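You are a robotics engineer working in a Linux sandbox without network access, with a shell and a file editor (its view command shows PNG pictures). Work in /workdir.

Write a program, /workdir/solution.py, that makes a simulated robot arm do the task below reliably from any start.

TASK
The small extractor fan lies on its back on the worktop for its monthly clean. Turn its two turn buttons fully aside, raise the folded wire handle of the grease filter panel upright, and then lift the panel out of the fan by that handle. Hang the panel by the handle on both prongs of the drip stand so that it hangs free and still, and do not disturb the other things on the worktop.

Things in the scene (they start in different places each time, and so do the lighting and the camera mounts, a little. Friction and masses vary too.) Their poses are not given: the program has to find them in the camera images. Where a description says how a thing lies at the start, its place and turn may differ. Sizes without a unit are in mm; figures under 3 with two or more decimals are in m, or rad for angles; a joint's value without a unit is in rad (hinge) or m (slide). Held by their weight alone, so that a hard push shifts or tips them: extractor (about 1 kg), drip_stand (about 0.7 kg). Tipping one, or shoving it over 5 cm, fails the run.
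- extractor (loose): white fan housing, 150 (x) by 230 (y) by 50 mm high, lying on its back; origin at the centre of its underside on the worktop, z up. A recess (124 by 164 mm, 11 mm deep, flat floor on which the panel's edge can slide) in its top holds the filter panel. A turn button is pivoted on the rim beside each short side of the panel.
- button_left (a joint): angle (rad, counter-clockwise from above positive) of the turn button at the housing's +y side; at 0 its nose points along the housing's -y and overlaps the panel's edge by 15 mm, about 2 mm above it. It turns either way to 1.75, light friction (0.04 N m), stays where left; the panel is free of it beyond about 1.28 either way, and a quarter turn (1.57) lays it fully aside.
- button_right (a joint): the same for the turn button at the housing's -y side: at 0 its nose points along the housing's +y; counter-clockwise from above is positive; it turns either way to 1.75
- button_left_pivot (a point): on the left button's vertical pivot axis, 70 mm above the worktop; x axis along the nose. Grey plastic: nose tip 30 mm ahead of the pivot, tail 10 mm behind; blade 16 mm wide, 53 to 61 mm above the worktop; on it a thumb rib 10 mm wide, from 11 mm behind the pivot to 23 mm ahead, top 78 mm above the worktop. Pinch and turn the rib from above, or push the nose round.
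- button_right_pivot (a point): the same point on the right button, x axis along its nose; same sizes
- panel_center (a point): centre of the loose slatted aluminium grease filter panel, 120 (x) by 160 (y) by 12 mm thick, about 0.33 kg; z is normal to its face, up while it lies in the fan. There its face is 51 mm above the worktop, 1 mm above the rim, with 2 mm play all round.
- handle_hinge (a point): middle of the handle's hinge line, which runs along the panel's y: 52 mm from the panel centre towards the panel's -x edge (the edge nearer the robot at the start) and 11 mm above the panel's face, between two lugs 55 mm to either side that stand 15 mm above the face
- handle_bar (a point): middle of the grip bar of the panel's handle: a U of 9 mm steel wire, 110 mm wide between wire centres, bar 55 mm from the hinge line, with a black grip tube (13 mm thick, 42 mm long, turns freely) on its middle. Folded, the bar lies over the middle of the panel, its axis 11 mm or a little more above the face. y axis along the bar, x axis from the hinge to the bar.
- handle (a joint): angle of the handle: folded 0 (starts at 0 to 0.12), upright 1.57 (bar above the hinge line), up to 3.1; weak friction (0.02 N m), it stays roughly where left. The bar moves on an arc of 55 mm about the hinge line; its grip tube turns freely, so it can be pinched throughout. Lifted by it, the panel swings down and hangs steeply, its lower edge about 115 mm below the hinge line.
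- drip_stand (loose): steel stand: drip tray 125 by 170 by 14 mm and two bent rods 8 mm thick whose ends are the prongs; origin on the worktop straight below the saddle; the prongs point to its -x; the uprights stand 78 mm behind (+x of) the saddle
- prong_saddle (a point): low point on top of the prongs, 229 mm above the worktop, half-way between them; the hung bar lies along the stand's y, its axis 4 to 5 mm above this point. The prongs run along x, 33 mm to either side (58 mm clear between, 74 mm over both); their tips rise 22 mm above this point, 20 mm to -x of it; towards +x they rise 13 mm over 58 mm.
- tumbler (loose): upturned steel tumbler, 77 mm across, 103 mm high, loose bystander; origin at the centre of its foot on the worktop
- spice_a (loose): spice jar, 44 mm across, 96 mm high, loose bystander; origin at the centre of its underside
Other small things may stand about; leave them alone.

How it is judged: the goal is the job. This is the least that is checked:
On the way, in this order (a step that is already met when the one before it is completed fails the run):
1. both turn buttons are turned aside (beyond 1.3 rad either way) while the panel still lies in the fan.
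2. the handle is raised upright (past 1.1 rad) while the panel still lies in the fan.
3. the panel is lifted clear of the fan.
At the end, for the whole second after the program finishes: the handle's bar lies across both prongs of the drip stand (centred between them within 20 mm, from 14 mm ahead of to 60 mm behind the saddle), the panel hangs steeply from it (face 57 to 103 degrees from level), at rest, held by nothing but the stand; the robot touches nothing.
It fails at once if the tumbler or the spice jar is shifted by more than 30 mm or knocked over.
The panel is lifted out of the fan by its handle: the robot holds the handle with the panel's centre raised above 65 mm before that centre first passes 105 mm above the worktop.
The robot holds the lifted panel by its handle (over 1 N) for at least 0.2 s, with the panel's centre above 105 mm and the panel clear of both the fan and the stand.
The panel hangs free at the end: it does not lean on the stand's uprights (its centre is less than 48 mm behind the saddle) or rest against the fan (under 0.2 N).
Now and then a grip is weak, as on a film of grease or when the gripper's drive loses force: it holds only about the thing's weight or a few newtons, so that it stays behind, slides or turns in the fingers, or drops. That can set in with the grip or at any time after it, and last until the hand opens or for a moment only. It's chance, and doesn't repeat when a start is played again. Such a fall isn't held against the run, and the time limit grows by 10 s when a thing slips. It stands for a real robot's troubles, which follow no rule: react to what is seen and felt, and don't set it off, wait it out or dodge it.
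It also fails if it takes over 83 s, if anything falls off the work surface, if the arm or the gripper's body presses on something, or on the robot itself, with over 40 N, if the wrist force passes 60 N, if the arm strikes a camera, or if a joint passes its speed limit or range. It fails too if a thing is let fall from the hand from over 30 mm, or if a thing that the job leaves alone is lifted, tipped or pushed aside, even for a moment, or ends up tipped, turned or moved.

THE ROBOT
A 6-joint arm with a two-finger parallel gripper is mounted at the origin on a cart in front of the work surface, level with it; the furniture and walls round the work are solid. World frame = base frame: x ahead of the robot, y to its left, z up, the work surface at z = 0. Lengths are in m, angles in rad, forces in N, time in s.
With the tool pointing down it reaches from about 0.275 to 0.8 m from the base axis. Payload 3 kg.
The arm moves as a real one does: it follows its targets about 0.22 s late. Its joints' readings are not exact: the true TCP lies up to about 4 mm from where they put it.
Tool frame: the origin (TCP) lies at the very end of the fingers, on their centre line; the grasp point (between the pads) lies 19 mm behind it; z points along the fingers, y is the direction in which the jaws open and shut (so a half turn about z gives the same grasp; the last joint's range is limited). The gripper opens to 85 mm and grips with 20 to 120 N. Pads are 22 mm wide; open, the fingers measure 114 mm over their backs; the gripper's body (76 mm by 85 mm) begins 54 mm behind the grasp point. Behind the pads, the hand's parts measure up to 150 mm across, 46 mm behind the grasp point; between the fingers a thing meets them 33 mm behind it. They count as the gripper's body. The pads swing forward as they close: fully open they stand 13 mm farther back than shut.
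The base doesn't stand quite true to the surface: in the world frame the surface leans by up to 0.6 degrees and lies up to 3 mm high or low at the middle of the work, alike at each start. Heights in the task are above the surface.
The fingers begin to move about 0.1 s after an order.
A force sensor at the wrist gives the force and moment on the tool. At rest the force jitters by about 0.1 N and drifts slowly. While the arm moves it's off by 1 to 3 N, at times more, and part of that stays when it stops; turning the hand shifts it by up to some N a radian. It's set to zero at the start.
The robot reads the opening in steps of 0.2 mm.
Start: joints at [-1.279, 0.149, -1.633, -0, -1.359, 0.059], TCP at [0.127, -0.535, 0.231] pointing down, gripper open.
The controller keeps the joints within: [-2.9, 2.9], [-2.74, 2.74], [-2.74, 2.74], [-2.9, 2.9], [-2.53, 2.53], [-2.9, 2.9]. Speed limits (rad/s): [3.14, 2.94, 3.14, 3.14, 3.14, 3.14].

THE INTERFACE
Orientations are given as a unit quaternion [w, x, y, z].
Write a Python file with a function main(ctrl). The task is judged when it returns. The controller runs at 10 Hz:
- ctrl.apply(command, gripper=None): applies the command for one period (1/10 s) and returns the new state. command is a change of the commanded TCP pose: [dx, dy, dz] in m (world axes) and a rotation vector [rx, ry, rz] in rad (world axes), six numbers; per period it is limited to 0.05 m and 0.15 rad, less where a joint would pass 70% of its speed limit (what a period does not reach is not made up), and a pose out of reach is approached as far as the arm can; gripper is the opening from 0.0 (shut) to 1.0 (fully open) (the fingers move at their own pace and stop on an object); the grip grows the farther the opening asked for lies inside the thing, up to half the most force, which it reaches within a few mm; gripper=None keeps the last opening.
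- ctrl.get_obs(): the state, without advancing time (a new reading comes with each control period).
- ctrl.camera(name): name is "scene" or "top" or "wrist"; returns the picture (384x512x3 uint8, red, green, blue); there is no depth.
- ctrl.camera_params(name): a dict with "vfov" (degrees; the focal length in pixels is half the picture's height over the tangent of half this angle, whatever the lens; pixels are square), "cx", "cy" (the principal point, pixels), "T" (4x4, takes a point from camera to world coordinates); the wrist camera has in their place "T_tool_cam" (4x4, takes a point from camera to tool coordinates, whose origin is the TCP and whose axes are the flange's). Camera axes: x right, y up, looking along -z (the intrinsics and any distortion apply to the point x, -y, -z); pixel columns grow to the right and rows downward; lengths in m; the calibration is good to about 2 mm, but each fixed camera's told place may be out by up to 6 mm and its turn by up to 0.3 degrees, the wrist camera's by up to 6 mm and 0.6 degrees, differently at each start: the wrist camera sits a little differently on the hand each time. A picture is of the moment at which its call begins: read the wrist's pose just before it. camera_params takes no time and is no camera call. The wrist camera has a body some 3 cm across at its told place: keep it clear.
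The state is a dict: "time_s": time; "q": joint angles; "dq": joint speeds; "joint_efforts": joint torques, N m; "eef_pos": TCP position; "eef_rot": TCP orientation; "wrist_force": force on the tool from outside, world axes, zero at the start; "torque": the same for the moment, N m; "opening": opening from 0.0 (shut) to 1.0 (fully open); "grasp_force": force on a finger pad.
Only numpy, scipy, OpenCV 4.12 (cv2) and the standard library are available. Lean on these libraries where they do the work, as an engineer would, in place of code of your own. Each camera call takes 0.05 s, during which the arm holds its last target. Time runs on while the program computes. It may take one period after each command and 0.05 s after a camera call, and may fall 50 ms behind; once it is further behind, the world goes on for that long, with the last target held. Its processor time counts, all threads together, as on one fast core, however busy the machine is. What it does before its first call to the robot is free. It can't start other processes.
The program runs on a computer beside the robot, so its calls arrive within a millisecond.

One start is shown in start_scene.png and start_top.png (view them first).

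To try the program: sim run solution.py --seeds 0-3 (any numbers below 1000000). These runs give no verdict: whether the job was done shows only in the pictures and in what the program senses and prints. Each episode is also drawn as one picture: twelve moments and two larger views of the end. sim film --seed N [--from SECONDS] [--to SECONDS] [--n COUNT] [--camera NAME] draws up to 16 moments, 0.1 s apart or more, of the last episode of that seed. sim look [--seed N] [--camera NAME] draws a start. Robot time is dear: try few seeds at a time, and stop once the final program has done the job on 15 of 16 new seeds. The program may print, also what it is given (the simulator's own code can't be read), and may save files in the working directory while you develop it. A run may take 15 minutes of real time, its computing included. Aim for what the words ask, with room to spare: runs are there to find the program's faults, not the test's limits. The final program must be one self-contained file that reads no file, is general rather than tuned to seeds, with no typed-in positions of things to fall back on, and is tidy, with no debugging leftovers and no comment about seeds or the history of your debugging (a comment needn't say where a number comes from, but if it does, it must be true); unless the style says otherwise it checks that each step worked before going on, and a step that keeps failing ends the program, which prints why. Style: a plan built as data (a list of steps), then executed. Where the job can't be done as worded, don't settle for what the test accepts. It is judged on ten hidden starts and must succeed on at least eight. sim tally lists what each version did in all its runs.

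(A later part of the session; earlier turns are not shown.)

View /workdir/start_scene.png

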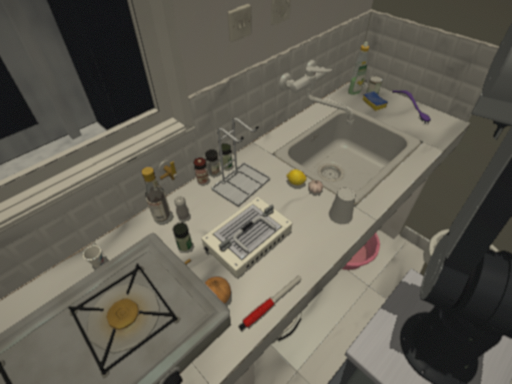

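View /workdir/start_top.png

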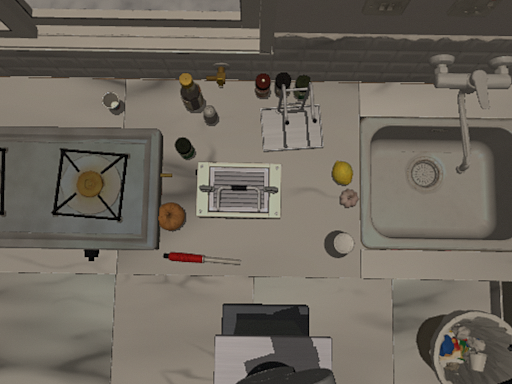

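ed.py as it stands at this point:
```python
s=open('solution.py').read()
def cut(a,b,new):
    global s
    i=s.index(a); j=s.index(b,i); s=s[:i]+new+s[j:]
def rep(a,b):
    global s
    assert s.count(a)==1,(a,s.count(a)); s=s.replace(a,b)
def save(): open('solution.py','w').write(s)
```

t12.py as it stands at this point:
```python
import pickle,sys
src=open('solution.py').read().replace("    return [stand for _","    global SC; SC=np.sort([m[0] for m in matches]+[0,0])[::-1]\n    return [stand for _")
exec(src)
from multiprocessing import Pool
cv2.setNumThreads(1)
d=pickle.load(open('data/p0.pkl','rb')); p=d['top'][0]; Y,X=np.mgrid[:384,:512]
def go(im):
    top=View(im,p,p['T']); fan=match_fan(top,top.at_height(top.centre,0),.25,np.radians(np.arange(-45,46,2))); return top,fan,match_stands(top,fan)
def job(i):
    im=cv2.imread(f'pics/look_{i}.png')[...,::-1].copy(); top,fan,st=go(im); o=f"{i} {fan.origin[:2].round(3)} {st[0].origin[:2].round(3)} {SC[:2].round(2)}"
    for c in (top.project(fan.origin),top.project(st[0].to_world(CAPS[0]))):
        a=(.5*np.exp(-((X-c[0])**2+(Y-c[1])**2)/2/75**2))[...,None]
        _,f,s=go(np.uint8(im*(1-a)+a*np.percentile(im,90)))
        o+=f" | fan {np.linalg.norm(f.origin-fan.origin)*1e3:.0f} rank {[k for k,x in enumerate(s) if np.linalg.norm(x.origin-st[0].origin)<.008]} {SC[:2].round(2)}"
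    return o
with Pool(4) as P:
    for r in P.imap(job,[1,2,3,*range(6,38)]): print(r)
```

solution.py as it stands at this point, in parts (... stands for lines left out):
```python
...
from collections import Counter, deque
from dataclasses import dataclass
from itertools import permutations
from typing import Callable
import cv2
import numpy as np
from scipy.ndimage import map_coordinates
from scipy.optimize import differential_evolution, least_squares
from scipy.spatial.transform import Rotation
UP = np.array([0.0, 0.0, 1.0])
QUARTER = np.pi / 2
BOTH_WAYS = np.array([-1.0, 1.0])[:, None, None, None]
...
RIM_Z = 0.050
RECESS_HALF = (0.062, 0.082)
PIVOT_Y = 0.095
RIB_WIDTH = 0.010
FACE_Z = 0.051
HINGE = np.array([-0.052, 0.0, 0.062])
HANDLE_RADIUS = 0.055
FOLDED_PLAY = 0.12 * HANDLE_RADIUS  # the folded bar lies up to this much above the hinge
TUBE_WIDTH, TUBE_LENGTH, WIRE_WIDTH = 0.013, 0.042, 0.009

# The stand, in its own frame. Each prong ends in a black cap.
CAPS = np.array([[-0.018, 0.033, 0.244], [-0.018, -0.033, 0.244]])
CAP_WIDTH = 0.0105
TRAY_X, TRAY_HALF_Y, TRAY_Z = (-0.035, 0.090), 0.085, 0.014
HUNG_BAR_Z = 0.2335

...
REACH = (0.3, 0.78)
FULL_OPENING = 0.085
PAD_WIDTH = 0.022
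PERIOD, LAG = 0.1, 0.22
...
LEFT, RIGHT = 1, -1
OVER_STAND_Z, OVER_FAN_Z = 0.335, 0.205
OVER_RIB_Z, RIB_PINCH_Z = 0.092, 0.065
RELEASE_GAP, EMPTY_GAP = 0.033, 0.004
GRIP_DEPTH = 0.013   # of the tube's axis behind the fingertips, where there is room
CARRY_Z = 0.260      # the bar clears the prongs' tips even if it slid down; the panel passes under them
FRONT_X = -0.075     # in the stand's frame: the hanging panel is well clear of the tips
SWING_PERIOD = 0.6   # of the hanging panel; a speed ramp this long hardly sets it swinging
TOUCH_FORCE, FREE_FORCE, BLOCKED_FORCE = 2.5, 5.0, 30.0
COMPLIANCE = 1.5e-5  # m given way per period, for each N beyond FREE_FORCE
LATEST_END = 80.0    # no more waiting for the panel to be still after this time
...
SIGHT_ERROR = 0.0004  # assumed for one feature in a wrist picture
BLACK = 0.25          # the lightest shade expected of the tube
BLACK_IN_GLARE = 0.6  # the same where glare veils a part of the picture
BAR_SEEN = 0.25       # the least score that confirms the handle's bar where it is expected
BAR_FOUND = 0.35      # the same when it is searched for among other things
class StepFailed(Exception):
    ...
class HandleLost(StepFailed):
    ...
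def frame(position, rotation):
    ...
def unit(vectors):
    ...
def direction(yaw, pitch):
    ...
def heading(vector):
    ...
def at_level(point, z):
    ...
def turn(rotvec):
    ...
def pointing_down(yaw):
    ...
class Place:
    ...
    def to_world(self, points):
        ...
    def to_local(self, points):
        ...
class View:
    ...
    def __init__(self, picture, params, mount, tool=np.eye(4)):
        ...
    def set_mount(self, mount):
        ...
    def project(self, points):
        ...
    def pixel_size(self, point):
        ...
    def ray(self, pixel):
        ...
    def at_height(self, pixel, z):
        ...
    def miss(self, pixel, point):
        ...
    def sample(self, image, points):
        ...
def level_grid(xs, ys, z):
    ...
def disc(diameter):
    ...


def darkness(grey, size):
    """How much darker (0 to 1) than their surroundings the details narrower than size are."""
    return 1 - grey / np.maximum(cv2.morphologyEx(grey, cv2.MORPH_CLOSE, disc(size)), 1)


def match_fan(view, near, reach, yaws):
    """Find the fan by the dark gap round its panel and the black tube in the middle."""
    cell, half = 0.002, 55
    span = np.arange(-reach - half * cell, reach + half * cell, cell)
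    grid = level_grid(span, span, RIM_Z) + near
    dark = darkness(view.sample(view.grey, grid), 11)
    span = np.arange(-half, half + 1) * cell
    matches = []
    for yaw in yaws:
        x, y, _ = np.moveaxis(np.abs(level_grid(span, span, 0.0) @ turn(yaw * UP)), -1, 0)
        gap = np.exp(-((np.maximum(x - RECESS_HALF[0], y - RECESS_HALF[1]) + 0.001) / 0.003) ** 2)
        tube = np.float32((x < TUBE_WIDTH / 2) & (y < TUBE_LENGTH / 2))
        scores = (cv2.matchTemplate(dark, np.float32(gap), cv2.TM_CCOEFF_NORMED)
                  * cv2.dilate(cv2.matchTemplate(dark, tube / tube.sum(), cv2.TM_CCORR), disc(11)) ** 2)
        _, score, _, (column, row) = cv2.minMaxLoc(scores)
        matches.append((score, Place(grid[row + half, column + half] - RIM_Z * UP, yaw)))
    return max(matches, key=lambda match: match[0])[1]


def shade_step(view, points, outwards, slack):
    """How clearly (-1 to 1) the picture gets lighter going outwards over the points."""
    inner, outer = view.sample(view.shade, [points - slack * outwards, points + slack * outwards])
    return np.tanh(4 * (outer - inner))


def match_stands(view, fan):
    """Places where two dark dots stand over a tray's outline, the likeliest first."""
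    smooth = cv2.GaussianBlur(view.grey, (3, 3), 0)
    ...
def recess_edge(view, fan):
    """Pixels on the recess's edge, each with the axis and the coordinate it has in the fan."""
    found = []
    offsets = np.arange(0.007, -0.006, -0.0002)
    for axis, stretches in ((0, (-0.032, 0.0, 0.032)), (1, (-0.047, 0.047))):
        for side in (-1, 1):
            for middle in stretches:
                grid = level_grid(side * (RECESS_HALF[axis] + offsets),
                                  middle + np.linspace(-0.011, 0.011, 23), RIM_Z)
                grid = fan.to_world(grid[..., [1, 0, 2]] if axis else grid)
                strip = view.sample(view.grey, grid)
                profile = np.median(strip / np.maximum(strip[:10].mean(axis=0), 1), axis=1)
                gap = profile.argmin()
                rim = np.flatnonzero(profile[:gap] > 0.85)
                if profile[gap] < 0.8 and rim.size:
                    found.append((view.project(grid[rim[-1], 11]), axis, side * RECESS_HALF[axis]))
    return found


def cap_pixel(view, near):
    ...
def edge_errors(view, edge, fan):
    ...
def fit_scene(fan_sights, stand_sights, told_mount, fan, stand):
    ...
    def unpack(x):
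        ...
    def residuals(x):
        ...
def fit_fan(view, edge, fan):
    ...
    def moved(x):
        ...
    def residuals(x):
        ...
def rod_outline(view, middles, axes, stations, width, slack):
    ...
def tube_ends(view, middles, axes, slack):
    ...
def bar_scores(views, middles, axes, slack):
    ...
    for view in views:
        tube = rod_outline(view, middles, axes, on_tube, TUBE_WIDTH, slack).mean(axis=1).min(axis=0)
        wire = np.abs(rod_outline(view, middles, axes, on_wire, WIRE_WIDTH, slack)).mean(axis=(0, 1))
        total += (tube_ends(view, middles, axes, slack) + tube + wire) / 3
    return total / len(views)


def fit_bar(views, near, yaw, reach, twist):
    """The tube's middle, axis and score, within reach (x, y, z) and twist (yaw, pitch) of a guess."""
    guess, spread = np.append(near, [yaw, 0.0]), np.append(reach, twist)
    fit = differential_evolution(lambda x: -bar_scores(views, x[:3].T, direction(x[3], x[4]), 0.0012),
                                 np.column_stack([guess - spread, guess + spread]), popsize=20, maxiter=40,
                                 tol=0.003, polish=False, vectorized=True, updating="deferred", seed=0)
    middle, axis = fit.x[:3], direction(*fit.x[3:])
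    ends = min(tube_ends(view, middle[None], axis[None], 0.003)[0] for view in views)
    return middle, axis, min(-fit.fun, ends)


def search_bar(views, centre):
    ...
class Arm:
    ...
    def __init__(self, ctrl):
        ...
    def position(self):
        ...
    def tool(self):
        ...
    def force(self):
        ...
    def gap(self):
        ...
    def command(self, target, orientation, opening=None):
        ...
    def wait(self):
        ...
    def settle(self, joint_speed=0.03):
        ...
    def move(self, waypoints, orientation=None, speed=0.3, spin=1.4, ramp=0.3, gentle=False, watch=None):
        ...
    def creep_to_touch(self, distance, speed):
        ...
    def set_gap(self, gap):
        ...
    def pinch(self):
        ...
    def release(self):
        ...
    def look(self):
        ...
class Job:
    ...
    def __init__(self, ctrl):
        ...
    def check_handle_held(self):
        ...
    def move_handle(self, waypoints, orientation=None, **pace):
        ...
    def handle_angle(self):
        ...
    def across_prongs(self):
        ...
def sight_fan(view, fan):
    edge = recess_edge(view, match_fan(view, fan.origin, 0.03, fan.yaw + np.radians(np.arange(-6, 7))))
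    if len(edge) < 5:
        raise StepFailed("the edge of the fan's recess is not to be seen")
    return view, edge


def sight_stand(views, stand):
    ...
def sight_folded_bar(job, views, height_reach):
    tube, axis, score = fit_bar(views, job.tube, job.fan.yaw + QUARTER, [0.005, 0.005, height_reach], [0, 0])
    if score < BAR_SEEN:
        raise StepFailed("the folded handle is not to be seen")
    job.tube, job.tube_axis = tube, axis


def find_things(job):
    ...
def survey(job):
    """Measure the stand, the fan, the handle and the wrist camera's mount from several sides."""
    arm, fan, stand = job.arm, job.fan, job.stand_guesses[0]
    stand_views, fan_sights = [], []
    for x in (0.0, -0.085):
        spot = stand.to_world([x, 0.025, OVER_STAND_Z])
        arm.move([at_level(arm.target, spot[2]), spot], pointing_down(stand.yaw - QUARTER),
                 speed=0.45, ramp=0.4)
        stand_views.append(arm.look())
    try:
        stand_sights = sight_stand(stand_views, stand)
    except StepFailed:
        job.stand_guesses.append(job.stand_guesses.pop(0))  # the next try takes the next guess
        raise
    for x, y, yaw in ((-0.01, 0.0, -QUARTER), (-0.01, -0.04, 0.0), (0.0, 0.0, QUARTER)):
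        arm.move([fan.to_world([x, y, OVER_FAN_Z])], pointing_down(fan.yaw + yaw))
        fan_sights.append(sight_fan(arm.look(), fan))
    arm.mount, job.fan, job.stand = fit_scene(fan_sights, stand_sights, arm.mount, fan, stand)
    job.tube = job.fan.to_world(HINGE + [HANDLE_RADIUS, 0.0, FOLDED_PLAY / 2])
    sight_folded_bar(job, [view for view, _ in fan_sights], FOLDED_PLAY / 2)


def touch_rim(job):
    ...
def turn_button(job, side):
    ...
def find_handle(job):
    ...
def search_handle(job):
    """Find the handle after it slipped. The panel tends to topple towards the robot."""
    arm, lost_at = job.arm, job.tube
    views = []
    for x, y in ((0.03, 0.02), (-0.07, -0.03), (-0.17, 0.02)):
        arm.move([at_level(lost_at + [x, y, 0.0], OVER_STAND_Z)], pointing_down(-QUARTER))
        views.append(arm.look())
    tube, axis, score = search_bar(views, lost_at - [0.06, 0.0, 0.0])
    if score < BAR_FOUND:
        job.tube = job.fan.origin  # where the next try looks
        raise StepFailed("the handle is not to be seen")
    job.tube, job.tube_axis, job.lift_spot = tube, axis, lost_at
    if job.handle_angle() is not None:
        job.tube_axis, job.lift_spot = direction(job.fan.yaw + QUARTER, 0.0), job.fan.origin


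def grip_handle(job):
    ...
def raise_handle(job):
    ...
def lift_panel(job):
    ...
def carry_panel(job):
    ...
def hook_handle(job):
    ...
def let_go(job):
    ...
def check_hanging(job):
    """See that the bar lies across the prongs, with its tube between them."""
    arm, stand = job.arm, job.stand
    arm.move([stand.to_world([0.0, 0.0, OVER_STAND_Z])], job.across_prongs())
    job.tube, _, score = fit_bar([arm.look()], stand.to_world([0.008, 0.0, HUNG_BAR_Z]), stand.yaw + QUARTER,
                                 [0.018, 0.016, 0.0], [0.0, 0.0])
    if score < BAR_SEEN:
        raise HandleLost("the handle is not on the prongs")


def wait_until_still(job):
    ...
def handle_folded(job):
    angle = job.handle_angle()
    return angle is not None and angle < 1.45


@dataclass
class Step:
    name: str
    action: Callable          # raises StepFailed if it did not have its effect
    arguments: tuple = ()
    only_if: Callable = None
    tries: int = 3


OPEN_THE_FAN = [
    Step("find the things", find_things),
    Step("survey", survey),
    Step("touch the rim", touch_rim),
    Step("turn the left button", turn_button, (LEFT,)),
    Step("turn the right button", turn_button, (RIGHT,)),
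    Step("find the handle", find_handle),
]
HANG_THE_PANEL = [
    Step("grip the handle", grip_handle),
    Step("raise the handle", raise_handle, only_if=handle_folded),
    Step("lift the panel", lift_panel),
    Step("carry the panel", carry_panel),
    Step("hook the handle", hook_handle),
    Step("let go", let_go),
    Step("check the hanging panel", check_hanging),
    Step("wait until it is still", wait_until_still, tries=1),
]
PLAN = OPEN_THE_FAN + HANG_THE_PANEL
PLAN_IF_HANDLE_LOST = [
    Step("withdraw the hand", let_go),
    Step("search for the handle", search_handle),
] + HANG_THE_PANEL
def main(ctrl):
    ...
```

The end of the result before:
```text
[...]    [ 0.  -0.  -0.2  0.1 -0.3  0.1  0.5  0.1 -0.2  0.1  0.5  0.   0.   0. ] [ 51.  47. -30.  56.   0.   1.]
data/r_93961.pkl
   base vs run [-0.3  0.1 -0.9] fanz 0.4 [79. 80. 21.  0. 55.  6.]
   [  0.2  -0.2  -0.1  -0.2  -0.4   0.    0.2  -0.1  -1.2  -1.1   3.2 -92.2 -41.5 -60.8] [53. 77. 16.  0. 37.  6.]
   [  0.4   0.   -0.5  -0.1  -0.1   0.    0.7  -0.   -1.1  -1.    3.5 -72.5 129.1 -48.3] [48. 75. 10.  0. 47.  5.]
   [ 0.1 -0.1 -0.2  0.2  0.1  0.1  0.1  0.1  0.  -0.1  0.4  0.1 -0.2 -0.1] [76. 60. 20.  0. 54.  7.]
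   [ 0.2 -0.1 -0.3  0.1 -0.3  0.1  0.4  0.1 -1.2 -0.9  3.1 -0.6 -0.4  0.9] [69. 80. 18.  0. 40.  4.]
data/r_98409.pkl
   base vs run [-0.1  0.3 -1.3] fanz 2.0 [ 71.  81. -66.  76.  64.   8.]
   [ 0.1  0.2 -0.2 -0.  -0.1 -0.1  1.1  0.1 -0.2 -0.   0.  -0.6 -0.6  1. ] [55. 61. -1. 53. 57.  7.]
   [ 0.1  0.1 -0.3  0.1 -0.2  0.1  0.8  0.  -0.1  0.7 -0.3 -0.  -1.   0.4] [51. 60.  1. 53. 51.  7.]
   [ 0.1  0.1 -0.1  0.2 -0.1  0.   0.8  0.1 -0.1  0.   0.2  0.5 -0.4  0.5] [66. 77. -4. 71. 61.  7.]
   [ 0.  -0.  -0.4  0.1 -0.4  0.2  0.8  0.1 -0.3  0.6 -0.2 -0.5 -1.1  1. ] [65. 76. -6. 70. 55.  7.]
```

```bash
cd /workdir; python3 - <<'E'
from ed import *
cut("    arm.move([stand.to_world([0.0, 0.0, OVER_STAND_Z])]","    if score < BAR_SEEN:\n        raise HandleLost",'''    views = []
    for x in (-0.06, 0.0):
        arm.move([stand.to_world([x, 0.0, OVER_STAND_Z])], job.across_prongs())
        views.append(arm.look())
    job.tube, _, score = fit_bar(views, stand.to_world([0.008, 0.0, HUNG_BAR_Z + 0.002]), stand.yaw + QUARTER,
                                 [0.016, 0.014, 0.007], [0.0, 0.0])
''')
rep('Step("survey", survey)','Step("survey", survey, tries=4)')
save()
E
cat > t9.py <<'E'
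from solution import *
import pickle,glob
def pose(o): return frame(o['eef_pos'],Rotation.from_quat(o['eef_rot'],scalar_first=True).as_matrix())
for n in sorted(glob.glob('data/r_*'))[1:]:
    log,pics,fan,stand=pickle.load(open(n,'rb')); stand=Place(*stand)
    V=[View(im,p,pics[-1][5],pose(o)) for s,_,o,p,im,M in pics[1:3]]
    print(round(fit_bar(V,stand.to_world([0.008,0,HUNG_BAR_Z+.002]),stand.yaw+QUARTER,[.016,.014,.007],[0,0])[2],2),end=' ')
E
python3 t9.py; echo; awk 'length>110' solution.py; sim run solution.py --seeds 106 | grep -v drawn; sim run solution.py --seeds 200-203 | grep -v printed
```

```text
-0.13 -0.73 -0.31 0.35 0.35 -0.23 0.34 -0.92 -0.63 -0.55 -0.87 0.01 0.41 -0.41 0.01 0.29 0.03 -0.01 
seed 106: ran (46.48 s, 0.33 s of it while the program computed)
  peaks (forces smoothed over 0.04 s; joint_speed as a share of its limit): {'wrist_N': 14.33, 'joint_speed': 0.46}
  printed:
    The panel hangs on the drip stand.
1 run
seed 200: ran (47.36 s, 0.76 s of it while the program computed)
  peaks (forces smoothed over 0.04 s; joint_speed as a share of its limit): {'wrist_N': 15.45, 'joint_speed': 0.46}
    The panel hangs on the drip stand.
seed 201: ran (47.6 s, 0.65 s of it while the program computed)
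  peaks (forces smoothed over 0.04 s; joint_speed as a share of its limit): {'wrist_N': 15.41, 'joint_speed': 0.46}
    The panel hangs on the drip stand.
seed 202: ran (47.33 s, 0.62 s of it while the program computed)
  peaks (forces smoothed over 0.04 s; joint_speed as a share of its limit): {'wrist_N': 17.26, 'joint_speed': 0.46}
    The panel hangs on the drip stand.
seed 203: ran (47.32 s, 0.92 s of it while the program computed)
  peaks (forces smoothed over 0.04 s; joint_speed as a share of its limit): {'wrist_N': 14.17, 'joint_speed': 0.46}
    At 27.1 s 'find the handle' failed: the folded handle is not to be seen.
    The panel hangs on the drip stand.
seed 200 drawn, picture: /workdir/pics/film_38_200.png
seed 201 drawn, picture: /workdir/pics/film_38_201.png
seed 202 drawn, picture: /workdir/pics/film_38_202.png
seed 203 drawn, picture: /workdir/pics/film_38_203.png
4 run
```

```bash
cd /workdir; (cat solution.py; echo 'PLAN=OPEN_THE_FAN'; cat harness.py) > dev.py; sim run dev.py --seeds 203 | cut -c1-200; N=$(ls -t data | head -1 | tr -dc 0-9); cat > t13.py <<E
from solution import *
import pickle,glob
np.set_printoptions(precision=2,suppress=True,linewidth=200)
def pose(o): return frame(o['eef_pos'],Rotation.from_quat(o['eef_rot'],scalar_first=True).as_matrix())
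O=[]
for n in ($N,92325,69298,72971):
    log,pics,fan,stand=pickle.load(open(f'data/r_{n}.pkl','rb')); stand=Place(*stand); fan=Place(*fan)
    P=pics[5:7] if n==$N else pics[1:3]
    V=[View(im,p,pics[-1][5],pose(o)) for s,_,o,p,im,M in P]
    if n==$N: m,a,s=fit_bar(V[1:],fan.to_world([.003,0,.065]),fan.yaw+QUARTER,[.005,.005,0],[0,0]); print(fan.to_local(m)*1e3)
    else: m,a,s=fit_bar(V,stand.to_world([0.008,0,HUNG_BAR_Z+.002]),stand.yaw+QUARTER,[.016,.014,.007],[0,0]); print(stand.to_local(m)*1e3)
    print(n,s); r=[]
    for v,p in zip(V,P):
        print(bar_scores([v],m[None],a[None],.0012),v.sample(v.shade,m+np.outer(np.arange(-30,31,3)/1e3,a)))
        I=p[4][...,::-1].copy()
        for e in (-.021,.021): cv2.circle(I,tuple(v.project(m+e*a).round().astype(int)),2,(0,0,255))
        r.append(I)
    O.append(np.vstack(r))
cv2.imwrite('m.png',np.hstack(O))
E
python3 t13.py
```

View /workdir/m.png

```text
seed 203: ran (29.39 s, 0.69 s of it while the program computed)
  peaks (forces smoothed over 0.04 s; joint_speed as a share of its limit): {'wrist_N': 13.62, 'joint_speed': 0.46}
  printed:
      0.0 find the things        F  0.0 fz  0.0 gap 85.0 
     10.4 survey                 F  3.7 fz -0.2 gap 85.0 fan [523.1  -7.7   0.3] 0.090 stand [677.8 -19.2  -2.4] 0.040
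     14.4 touch the rim          F 13.6 fz  0.9 gap  0.0 fan [523.1  -7.7   2.7] 0.090 stand [677.8 -19.2  -0. ] 0.040
     19.0 turn the left button   F 13.0 fz -0.5 gap 33.0 
     24.7 turn the right button  F 13.1 fz -0.3 gap 33.0 
     26.9 find the handle        F  1.5 fz  0.0 gap 85.0 fan [540.3 -12.2   2.7] 0.015 stand [677.8 -19.2  -0. ] 0.040 tube [ 3.  -0.4 62. ] [-0.0901  0.9959  0.    ] d 0.0
    At 26.9 s 'find the handle' failed: the folded handle is not to be seen.
     27.9 find the handle        F  0.7 fz  0.1 gap 85.0 fan [523.7  -9.4   2.7] 0.081 stand [677.8 -19.2  -0. ] 0.040 tube [ 2.7  0.1 62. ] [-0.0805  0.9968  0.    ] d 0.0
    The panel hangs on the drip stand.
    data/r_62948.pkl
seed 203 drawn, picture: /workdir/pics/film_39_203.png
1 run
[ 4.97 -0.73 65.  ]
62948 0.7527601718902588
[-0.01] [0.79 0.78 0.78 0.77 0.22 0.14 0.15 0.15 0.15 0.15 0.16 0.15 0.17 0.16 0.16 0.16 0.17 0.21 0.75 0.76 0.76]
[0.75] [0.74 0.73 0.73 0.74 0.18 0.11 0.11 0.11 0.11 0.12 0.12 0.12 0.12 0.13 0.13 0.13 0.14 0.16 0.71 0.74 0.74]
[  0.63 -12.81 234.67]
92325 -0.40927464
[0.27] [0.88 0.87 0.62 0.75 0.61 0.69 0.58 0.87 0.87 0.87 0.87 0.87 0.87 0.86 0.86 0.86 0.7  0.27 0.48 0.52 0.53]
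[0.25] [1.   1.   0.66 0.93 0.67 1.   1.   1.   1.   1.   0.55 0.21 0.96 1.   1.   1.   1.   1.   1.   1.   1.  ]
[ 19.1  -10.36 231.56]
69298 0.34945088624954224
[0.26] [0.91 0.68 0.73 0.81 0.53 0.89 0.93 0.93 0.93 0.93 0.93 0.93 0.93 0.91 0.91 0.94 0.58 0.44 0.91 0.98 0.98]
[0.44] [0.55 0.49 0.74 0.82 0.2  0.16 0.12 0.09 0.3  0.56 0.56 0.55 0.46 0.3  0.23 0.19 0.2  0.22 0.58 0.57 0.56]
[ 21.59   4.6  242.33]
72971 -0.22943386
[0.04] [1.03 1.02 1.02 1.01 1.   1.   0.99 0.98 0.75 0.53 0.53 0.53 0.54 0.57 0.97 0.97 0.96 0.37 0.47 0.56 0.97]
[0.42] [0.19 0.5  0.55 0.91 0.46 0.33 0.34 0.33 0.2  0.24 0.23 0.55 0.98 0.97 0.97 0.98 0.97 0.57 0.96 0.74 0.98]
```

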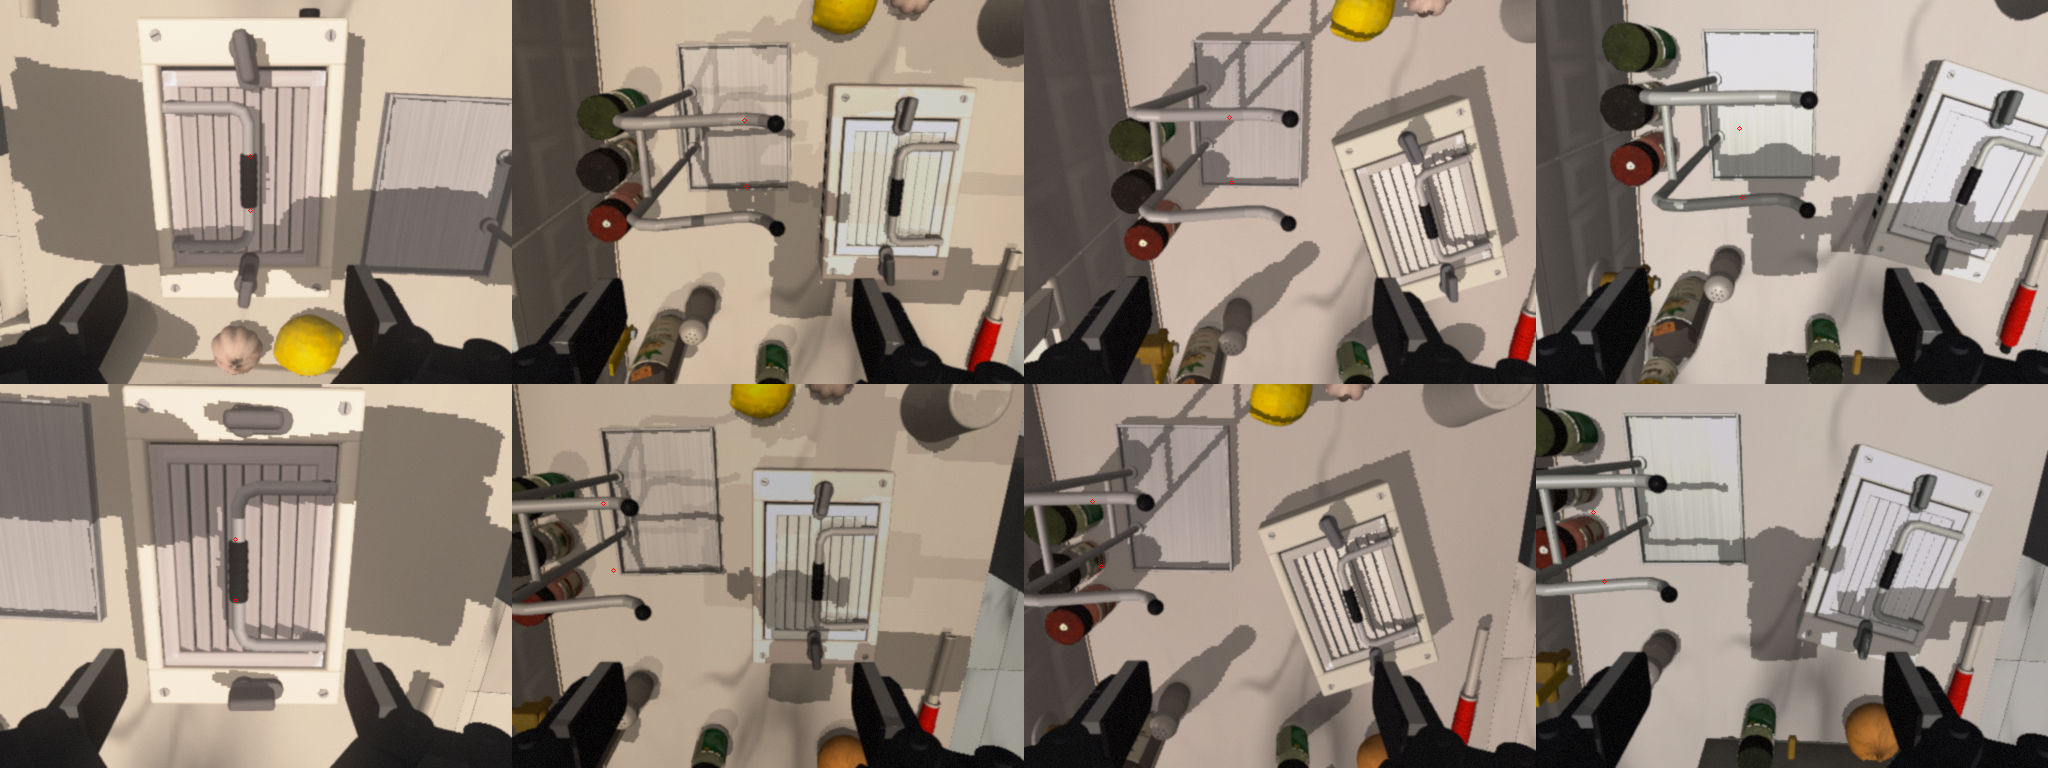

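```bash
cd /workdir; python3 - <<'E'
from ed import *
cut("def match_fan","def shade_step",'''def match_fan(view, near, reach, yaws):
    """Find the fan by the dark gap round its panel and the black tube of the folded handle."""
    cell, half = 0.002, 55
    span = np.arange(-reach - half * cell, reach + half * cell, cell)
    grid = level_grid(span, span, 0.0) + near
    at_rim, at_tube = (darkness(view.sample(view.grey, grid + z * UP), 11) for z in (RIM_Z, FOLDED_TUBE[2]))
    span = np.arange(-half, half + 1) * cell
    matches = []
    for yaw in yaws:
        x, y, _ = np.moveaxis(level_grid(span, span, 0.0) @ turn(yaw * UP), -1, 0)
        off_gap = np.maximum(abs(x) - RECESS_HALF[0], abs(y) - RECESS_HALF[1]) + 0.001
        off_tube = np.maximum(abs(x - FOLDED_TUBE[0]) - TUBE_WIDTH / 2, abs(y) - TUBE_LENGTH / 2)
        inside, margin = off_tube < 0, (off_tube > 0) & (off_tube < 0.005)
        gap = cv2.matchTemplate(at_rim, np.float32(np.exp(-(off_gap / 0.003) ** 2)), cv2.TM_CCOEFF_NORMED)
        tube = cv2.matchTemplate(at_tube, np.float32(inside / inside.sum() - margin / margin.sum()),
                                 cv2.TM_CCORR)
        tube = cv2.dilate(np.maximum(tube, 0), np.ones((3, 3)))  # the panel has a cell of play
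        _, score, _, (column, row) = cv2.minMaxLoc((gap + 0.05) * tube ** 2)
        matches.append((score, Place(grid[row + half, column + half], yaw)))
    return max(matches, key=lambda match: match[0])[1]


''')
rep("# the folded bar lies up to this much above the hinge\n","# the folded bar lies up to this much above the hinge\nFOLDED_TUBE = HINGE + [HANDLE_RADIUS, 0.0, FOLDED_PLAY / 2]\n")
rep("to_world(HINGE + [HANDLE_RADIUS, 0.0, FOLDED_PLAY / 2])","to_world(FOLDED_TUBE)")
rep('''    ends = min(tube_ends(view, middle[None], axis[None], 0.003)[0] for view in views)
    return middle, axis, min(-fit.fun, ends)
''','''    return middle, axis, min(-fit.fun, *(tube_contrast(view, middle, axis) for view in views))
''')
rep("def fit_bar(",'''def tube_contrast(view, middle, axis):
    """How clearly (-1 to 1) the tube as a whole is darker than the wire at both its ends."""
    tube = view.sample(view.shade, middle + np.outer(np.linspace(-0.016, 0.016, 9), axis))
    wire = view.sample(view.shade, middle + np.outer([-0.027, 0.027], axis))
    return np.tanh(4 * (wire.min() - np.median(tube)))


def fit_bar(''')
rep("    if len(edge) < 5:","    if len(edge) < 4 or len({axis for _, axis, _ in edge}) < 2:")
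rep("profile[gap] < 0.8 and","profile[gap] < 0.82 and")
save()
E
export OMP_NUM_THREADS=1 OPENBLAS_NUM_THREADS=1; python3 t9.py; echo; python3 t12.py | cut -c1-120; python3 t11.py | cut -c1-150 > o.txt; grep -c FAIL o.txt; grep -A5 "62948\|93294\|93961\|91771\|65982\|93091" o.txt; grep base o.txt
cat > t14.py <<'E'
from solution import *
import pickle,glob
np.set_printoptions(precision=0,suppress=True,linewidth=200)
def pose(o): return frame(o['eef_pos'],Rotation.from_quat(o['eef_rot'],scalar_first=True).as_matrix())
for n in sorted(glob.glob('data/r_*'))[1:]:
    log,pics,fan,stand=pickle.load(open(n,'rb')); fan=Place(*fan); o_=''
    for s,_,o,p,im,M in pics[3:7]:
        v=View(im,p,pics[-1][5],pose(o)); f=match_fan(v,fan.origin+[.005,-.007,0],.03,fan.yaw+np.radians(np.arange(-6,7))); o_+=f" {fan.to_local(f.origin)[:2]*1e3} {np.degrees(f.yaw-fan.yaw):.0f}d n{len(recess_edge(v,f))} |"
    print(n,o_)
E
python3 t14.py
```

```text
-0.04 -0.23 -0.57 -0.48 -0.87 -0.75 -0.92 -0.75 -0.97 -0.96 -0.8 -0.65 -0.99 -0.32 -0.88 -0.7 -0.8 -0.23 -0.62 
1 [0.505 0.099] [0.672 0.052] [1.98 1.55] | fan 0 rank [0] [1.89 1.45] | fan 0 rank [0] [1.73 1.42]
2 [0.499 0.051] [0.695 0.07 ] [1.97 1.48] | fan 0 rank [0] [1.88 1.41] | fan 0 rank [0] [1.67 1.42]
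3 [0.553 0.113] [ 0.716 -0.11 ] [1.96 1.6 ] | fan 0 rank [0] [1.92 1.42] | fan 0 rank [0] [1.65 1.59]
6 [0.475 0.025] [ 0.684 -0.007] [1.94 1.46] | fan 0 rank [0] [1.84 1.41] | fan 0 rank [0] [1.6  1.44]
7 [0.547 0.029] [0.696 0.031] [1.92 1.46] | fan 0 rank [0] [1.79 1.37] | fan 0 rank [0] [1.63 1.36]
8 [0.559 0.009] [ 0.708 -0.082] [1.92 1.52] | fan 0 rank [0] [1.71 1.41] | fan 0 rank [0] [1.51 1.44]
9 [0.547 0.119] [0.687 0.032] [1.77 1.52] | fan 0 rank [0] [1.61 1.48] | fan 0 rank [2] [1.51 1.47]
10 [0.487 0.095] [0.676 0.078] [1.93 1.42] | fan 0 rank [0] [1.85 1.34] | fan 0 rank [0] [1.68 1.34]
11 [ 0.491 -0.007] [ 0.642 -0.013] [1.94 1.52] | fan 0 rank [0] [1.79 1.48] | fan 0 rank [0] [1.65 1.47]
12 [0.517 0.077] [0.684 0.024] [1.8  1.37] | fan 0 rank [0] [1.64 1.23] | fan 0 rank [0] [1.44 1.29]
13 [0.513 0.045] [ 0.692 -0.069] [1.89 1.56] | fan 0 rank [0] [1.77 1.5 ] | fan 0 rank [2] [1.55 1.52]
14 [0.499 0.073] [0.699 0.004] [1.95 1.55] | fan 0 rank [0] [1.89 1.47] | fan 0 rank [0] [1.72 1.48]
15 [ 0.503 -0.009] [0.723 0.043] [1.93 1.38] | fan 0 rank [0] [1.84 1.33] | fan 0 rank [0] [1.6  1.26]
16 [0.529 0.049] [ 0.696 -0.036] [1.94 1.59] | fan 0 rank [0] [1.76 1.51] | fan 0 rank [1] [1.56 1.53]
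17 [0.481 0.095] [0.646 0.108] [1.92 1.19] | fan 0 rank [0] [1.76 1.1 ] | fan 0 rank [0] [1.57 1.11]
18 [0.533 0.095] [ 0.704 -0.04 ] [1.97 1.55] | fan 0 rank [0] [1.88 1.39] | fan 0 rank [0] [1.68 1.45]
19 [ 0.501 -0.007] [0.694 0.02 ] [1.93 1.41] | fan 0 rank [0] [1.79 1.35] | fan 0 rank [0] [1.55 1.28]
20 [0.483 0.033] [0.676 0.017] [1.89 1.66] | fan 0 rank [0] [1.77 1.59] | fan 0 rank [1] [1.54 1.54]
21 [0.501 0.013] [ 0.705 -0.023] [1.96 1.37] | fan 0 rank [0] [1.87 1.28] | fan 0 rank [0] [1.66 1.31]
22 [0.475 0.125] [0.667 0.079] [1.73 1.59] | fan 0 rank [0] [1.61 1.44] | fan 0 rank [1] [1.46 1.42]
23 [0.505 0.091] [0.681 0.047] [1.85 1.39] | fan 257 rank [0] [1.64 1.27] | fan 0 rank [0] [1.42 1.29]
24 [0.469 0.009] [ 0.682 -0.032] [1.97 1.55] | fan 0 rank [0] [1.9 1.5] | fan 0 rank [0] [1.71 1.5 ]
25 [0.499 0.057] [0.681 0.057] [1.88 1.57] | fan 0 rank [0] [1.74 1.49] | fan 0 rank [0] [1.54 1.51]
26 [0.523 0.041] [ 0.712 -0.028] [1.97 1.48] | fan 230 rank [0] [1.88 1.36] | fan 0 rank [0] [1.67 1.42]
27 [0.503 0.047] [ 0.7   -0.012] [1.81 1.37] | fan 0 rank [0] [1.59 1.28] | fan 2 rank [2] [1.3  1.27]
28 [0.481 0.061] [0.659 0.044] [1.88 1.55] | fan 0 rank [0] [1.69 1.47] | fan 0 rank [0] [1.48 1.47]
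29 [0.515 0.107] [0.679 0.055] [1.88 1.53] | fan 0 rank [0] [1.72 1.41] | fan 0 rank [0] [1.51 1.41]
30 [0.513 0.135] [0.687 0.015] [1.96 1.55] | fan 0 rank [0] [1.86 1.35] | fan 0 rank [0] [1.65 1.53]
31 [0.541 0.073] [ 0.682 -0.039] [1.95 1.56] | fan 0 rank [0] [1.86 1.45] | fan 0 rank [0] [1.7  1.54]
32 [0.517 0.005] [0.698 0.014] [1.89 1.42] | fan 0 rank [0] [1.78 1.33] | fan 0 rank [0] [1.6  1.33]
33 [0.541 0.111] [ 0.707 -0.033] [1.83 1.57] | fan 0 rank [0] [1.73 1.47] | fan 0 rank [1] [1.56 1.5 ]
34 [0.489 0.123] [0.702 0.004] [1.97 1.7 ] | fan 0 rank [0] [1.92 1.7 ] | fan 0 rank [0] [1.73 1.7 ]
35 [0.515 0.025] [0.657 0.039] [1.91 1.52] | fan 0 rank [0] [1.76 1.45] | fan 0 rank [0] [1.64 1.47]
36 [0.559 0.023] [ 0.712 -0.039] [1.93 1.29] | fan 0 rank [0] [1.74 1.21] | fan 0 rank [0] [1.57 1.22]
37 [0.503 0.055] [0.692 0.021] [1.92 1.44] | fan 0 rank [0] [1.74 1.41] | fan 0 rank [0] [1.52 1.43]
0
data/r_62948.pkl
   base vs run [ 0.2 -0.1 -2.3] fanz 0.2 [ 72.  73. -87.   0.   0.   0.]
   [ 0.1 -0.1 -0.3  0.2 -0.  -0.   0.6  0.   0.  -0.2  0.2  0.   0.   0. ] [ 54.  50. -25.   0.   0.   0.]
   [ 0.1  0.1 -0.4  0.1 -0.1 -0.   0.8  0.  -3.   0.   1.5  0.   0.   0. ] [ 48.  48. -38.   0.   0.   0.]
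   [ 0.   0.1 -0.2  0.1  0.  -0.3  0.8 -0.  -2.7 -0.4  0.3  0.   0.   0. ] [ 69.  68. -81.   0.   0.   0.]
   [ 0.3 -0.3 -0.1  0.2 -0.4 -0.   0.2 -0.  -3.2  0.  -0.2  0.   0.   0. ] [ 64.  64. -71.   0.   0.   0.]
--
data/r_65982.pkl
   base vs run [-0.2  0.3 -0.1] fanz 1.6 [71. 64. 18. 76.  0.  1.]
   [ 0.  -0.  -0.2 -0.2 -0.  -0.2  1.1 -0.1  0.3  0.1 -0.   0.   0.   0. ] [44. 33.  7. 50.  0.  1.]
   [ 0.1  0.  -0.3 -0.1 -0.2 -0.2  1.1 -0.1  0.1  0.2 -0.2  0.   0.   0. ] [ 34.  37. -42.  48.   0.   1.]
   [ 0.1  0.2 -0.1  0.3  0.  -0.1  0.7  0.1  0.1  0.1  0.   0.   0.   0. ] [67. 60. 18. 74.  0.  1.]
   [-0.   0.  -0.3  0.2 -0.3  0.2  0.8  0.1 -0.2  0.4 -0.2  0.   0.   0. ] [61. 55. 11. 67.  0.  1.]
--
data/r_91771.pkl
   base vs run [-0.3  0.1  0.2] fanz 1.7 [ 74.  72. -37.   0.  78.   7.]
   [ 0.  -0.  -0.2 -0.3 -0.3 -0.1  0.6 -0.   0.4  0.9 -0.6 -0.2  0.1  0.5] [ 22.  71. -46.   0.  65.   7.]
   [  0.   -0.   -0.2   0.1  -0.3  -0.1   0.7   0.    0.1   0.5   0.3  95.4 185.5 -10.8] [ 58.  70. -31.   0.  28.   6.]
   [-0.  -0.1 -0.  -0.2 -0.1 -0.3  0.7 -0.2  0.5 -0.1 -0.2  1.3  1.9 -3.9] [ 67.  55. -43.   0.  74.   6.]
   [-0.  -0.1 -0.3  0.3 -0.2  0.2  0.6  0.2  0.2  1.  -0.2  0.3  1.5 -3.8] [ 67.  72. -35.   0.  64.   4.]
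--
data/r_93091.pkl
   base vs run [-0.6  0.6  0.8] fanz 1.6 [ 68.  61. -31.  59.  74.   6.]
   [ 0.  -0.1 -0.2  0.   0.1 -0.1  0.8 -0.   0.2 -0.2  0.5 -0.9 -0.   0.9] [ 45.  37. -43.  37.  62.   5.]
   [ 0.1  0.  -0.2 -0.1  0.  -0.1  0.7 -0.  -0.2 -0.2  0.4 -0.6 -0.6  1.5] [ 39.  38. -12.  39.  54.   6.]
   [ 0.1  0.2 -0.1 -0.   0.1 -0.1  0.6 -0.   0.  -0.2  0.3  0.3 -0.2  0.6] [ 61.  55. -40.  53.  69.   5.]
   [ 0.1 -0.1 -0.3  0.2 -0.2  0.   0.6  0.1 -0.1  0.  -0.1 -0.9 -0.4  0.7] [ 61.  55. -28.  53.  31.   8.]
data/r_93294.pkl
   base vs run [-0.6 -0.3  0.4] fanz 1.6 [56. 53. 25. 61.  0.  1.]
   [-0.1  0.1 -0.1 -0.1 -0.2  0.   0.6 -0.  -0.1 -0.1  0.2  0.   0.   0. ] [36. 32. 20. 39.  0.  0.]
   [-0.   0.1 -0.1  0.1 -0.3 -0.1  0.5 -0.  -0.2  0.1  0.6  0.   0.   0. ] [32. 29. -6. 37.  0.  1.]
   [-0.  -0.   0.2  0.2 -0.  -0.2  0.8  0.   0.1 -0.2  0.7  0.   0.   0. ] [51. 48. -5. 55.  0.  1.]
   [-0.1 -0.  -0.2  0.3 -0.4  0.2  0.3  0.1 -0.3  0.   0.6  0.   0.   0. ] [51. 47. 14. 56.  0.  1.]
data/r_93961.pkl
   base vs run [-0.3  0.1 -0.9] fanz 0.4 [79. 80. -8.  0. 55.  6.]
   [  0.3  -0.2  -0.2  -0.2  -0.4  -0.    0.3  -0.1  -1.2  -1.1   3.1 -95.9 -40.7 -69.3] [ 40.  77. -20.   0.  37.   5.]
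   [  0.4  -0.   -0.4  -0.1  -0.1  -0.1   0.6  -0.1  -0.2  -0.2   0.8 -72.5 129.4 -48.6] [55. 75. 10.  0. 47.  6.]
   [ 0.1 -0.1 -0.2  0.3  0.1  0.1  0.2  0.1  0.  -0.   0.3 -0.1 -0.3  0.1] [ 76.  60. -13.   0.  54.   7.]
   [ 0.2 -0.1 -0.3  0.1 -0.3  0.1  0.4  0.1 -1.2 -0.9  3.1 -0.6 -0.4  0.9] [ 72.  80. -11.   0.  40.   3.]
   base vs run [ 0.2 -0.1 -2.3] fanz 0.2 [ 72.  73. -87.   0.   0.   0.]
   base vs run [-0.2  0.3 -0.8] fanz 2.1 [ 71.  60. -90.   0.  72.   7.]
   base vs run [-0.2  0.3 -0.1] fanz 1.6 [71. 64. 18. 76.  0.  1.]
   base vs run [-0.2  0.3 -0.4] fanz 1.8 [74. 73. 10. 75.  0.  1.]
   base vs run [-0.1  0.1 -1.4] fanz 0.8 [ 79.  76. -87.  74.  83.   6.]
   base vs run [ 0.   0.1 -0.2] fanz 1.4 [85. 92. 10. 80.  0.  0.]
   base vs run [-0.7 -0.2  0.7] fanz 1.6 [83. 82. 10. 76.  0.  1.]
   base vs run [-0.3  0.  -0.3] fanz 1.9 [83. 89.  7. 86. 82.  8.]
   base vs run [-0.4  0.1  1. ] fanz 2.1 [ 79.  88. -94.  81.  81.   7.]
   base vs run [-0.2  0.1  0. ] fanz 1.8 [ 80.  81. -58.   0.   0.   0.]
   base vs run [-0.6 -0.1  0. ] fanz 1.2 [ 79.  73. -80.  67.   0.   1.]
   base vs run [-0.3  0.1  0.2] fanz 1.7 [ 74.  72. -37.   0.  78.   7.]
   base vs run [-0.6  0.6 -0.3] fanz 2.0 [ 74.  74. -98.  70.   0.   1.]
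   base vs run [-0.3  0.5 -0.9] fanz 1.6 [69. 63. 12. 63.  0.  1.]
   base vs run [-0.4  0.2  0.5] fanz 1.7 [80. 75. 39. 77. 67.  6.]
   base vs run [-0.6  0.6  0.8] fanz 1.6 [ 68.  61. -31.  59.  74.   6.]
   base vs run [-0.6 -0.3  0.4] fanz 1.6 [56. 53. 25. 61.  0.  1.]
   base vs run [-0.3  0.1 -0.9] fanz 0.4 [79. 80. -8.  0. 55.  6.]
   base vs run [-0.2  0.3 -1.3] fanz 2.0 [ 71.  81. -65.  76.  64.   7.]
data/r_62948.pkl  [1. 3.] 0d n10 | [-1.  1.] 1d n10 | [1. 1.] 1d n10 | [1. 1.] 0d n10 |
data/r_65836.pkl  [-1.  1.] 1d n10 | [-1.  1.] 1d n10 | [-1. -1.] 1d n10 | [-1. -1.] 0d n10 |
data/r_65982.pkl  [1. 1.] 0d n10 | [-1.  1.] 0d n10 | [-1.  1.] 0d n10 | [1. 1.] 0d n10 |
data/r_67252.pkl  [-1.  1.] 0d n10 | [-1.  1.] 1d n10 | [-1. -1.] 1d n10 | [-1.  1.] 0d n10 |
data/r_68381.pkl  [-1.  1.] 0d n9 | [-1.  1.] 0d n10 | [-1.  1.] 0d n10 | [-1.  1.] 0d n10 |
data/r_69298.pkl  [-1.  1.] 1d n10 | [-1. -1.] 0d n10 | [-1. -1.] 0d n10 | [-1.  1.] 0d n10 |
data/r_72971.pkl  [-1.  1.] 0d n10 | [-1.  1.] 0d n10 | [-1.  1.] 0d n10 | [-1.  1.] 0d n10 |
data/r_73798.pkl  [-1.  1.] 1d n10 | [-3.  1.] 1d n10 | [-3.  1.] 1d n10 | [-1.  1.] 0d n9 |
data/r_76161.pkl  [1. 3.] 1d n10 | [-1.  1.] 0d n10 | [1. 1.] 0d n10 | [1. 1.] 0d n10 |
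data/r_78044.pkl  [1. 1.] 0d n10 | [1. 1.] 0d n10 | [ 1. -1.] 0d n9 | [-1.  1.] 0d n10 |
data/r_80993.pkl  [1. 1.] 0d n9 | [-1.  1.] 0d n10 | [-1.  1.] 0d n10 | [1. 1.] 0d n8 |
data/r_91771.pkl  [-1.  3.] 0d n9 | [-1.  1.] 1d n8 | [-1.  1.] 1d n10 | [-1.  1.] 0d n9 |
data/r_91995.pkl  [1. 1.] 1d n10 | [-1.  1.] 0d n9 | [ 1. -1.] 1d n10 | [1. 1.] 1d n8 |
data/r_92139.pkl  [-2.  2.] 1d n10 | [-2.  2.] 0d n8 | [-1.  0.] 0d n10 | [0. 1.] 0d n9 |
data/r_92325.pkl  [-1.  3.] 0d n10 | [-1.  1.] 1d n10 | [-1.  1.] 0d n10 | [1. 1.] 0d n10 |
data/r_93091.pkl  [1. 1.] 0d n10 | [-1.  1.] 0d n10 | [-1.  1.] 0d n10 | [1. 1.] 0d n10 |
data/r_93294.pkl  [-1.  3.] 0d n7 | [-1.  1.] 0d n8 | [-1.  1.] 0d n8 | [-1.  1.] 0d n7 |
data/r_93961.pkl  [1. 1.] 0d n10 | [-1.  1.] 0d n10 | [-1. -1.] 0d n10 | [-1.  1.] 0d n9 |
data/r_98409.pkl  [0. 5.] 1d n10 | [-1.  3.] 1d n9 | [1. 3.] 1d n10 | [1. 3.] 0d n10 |
```

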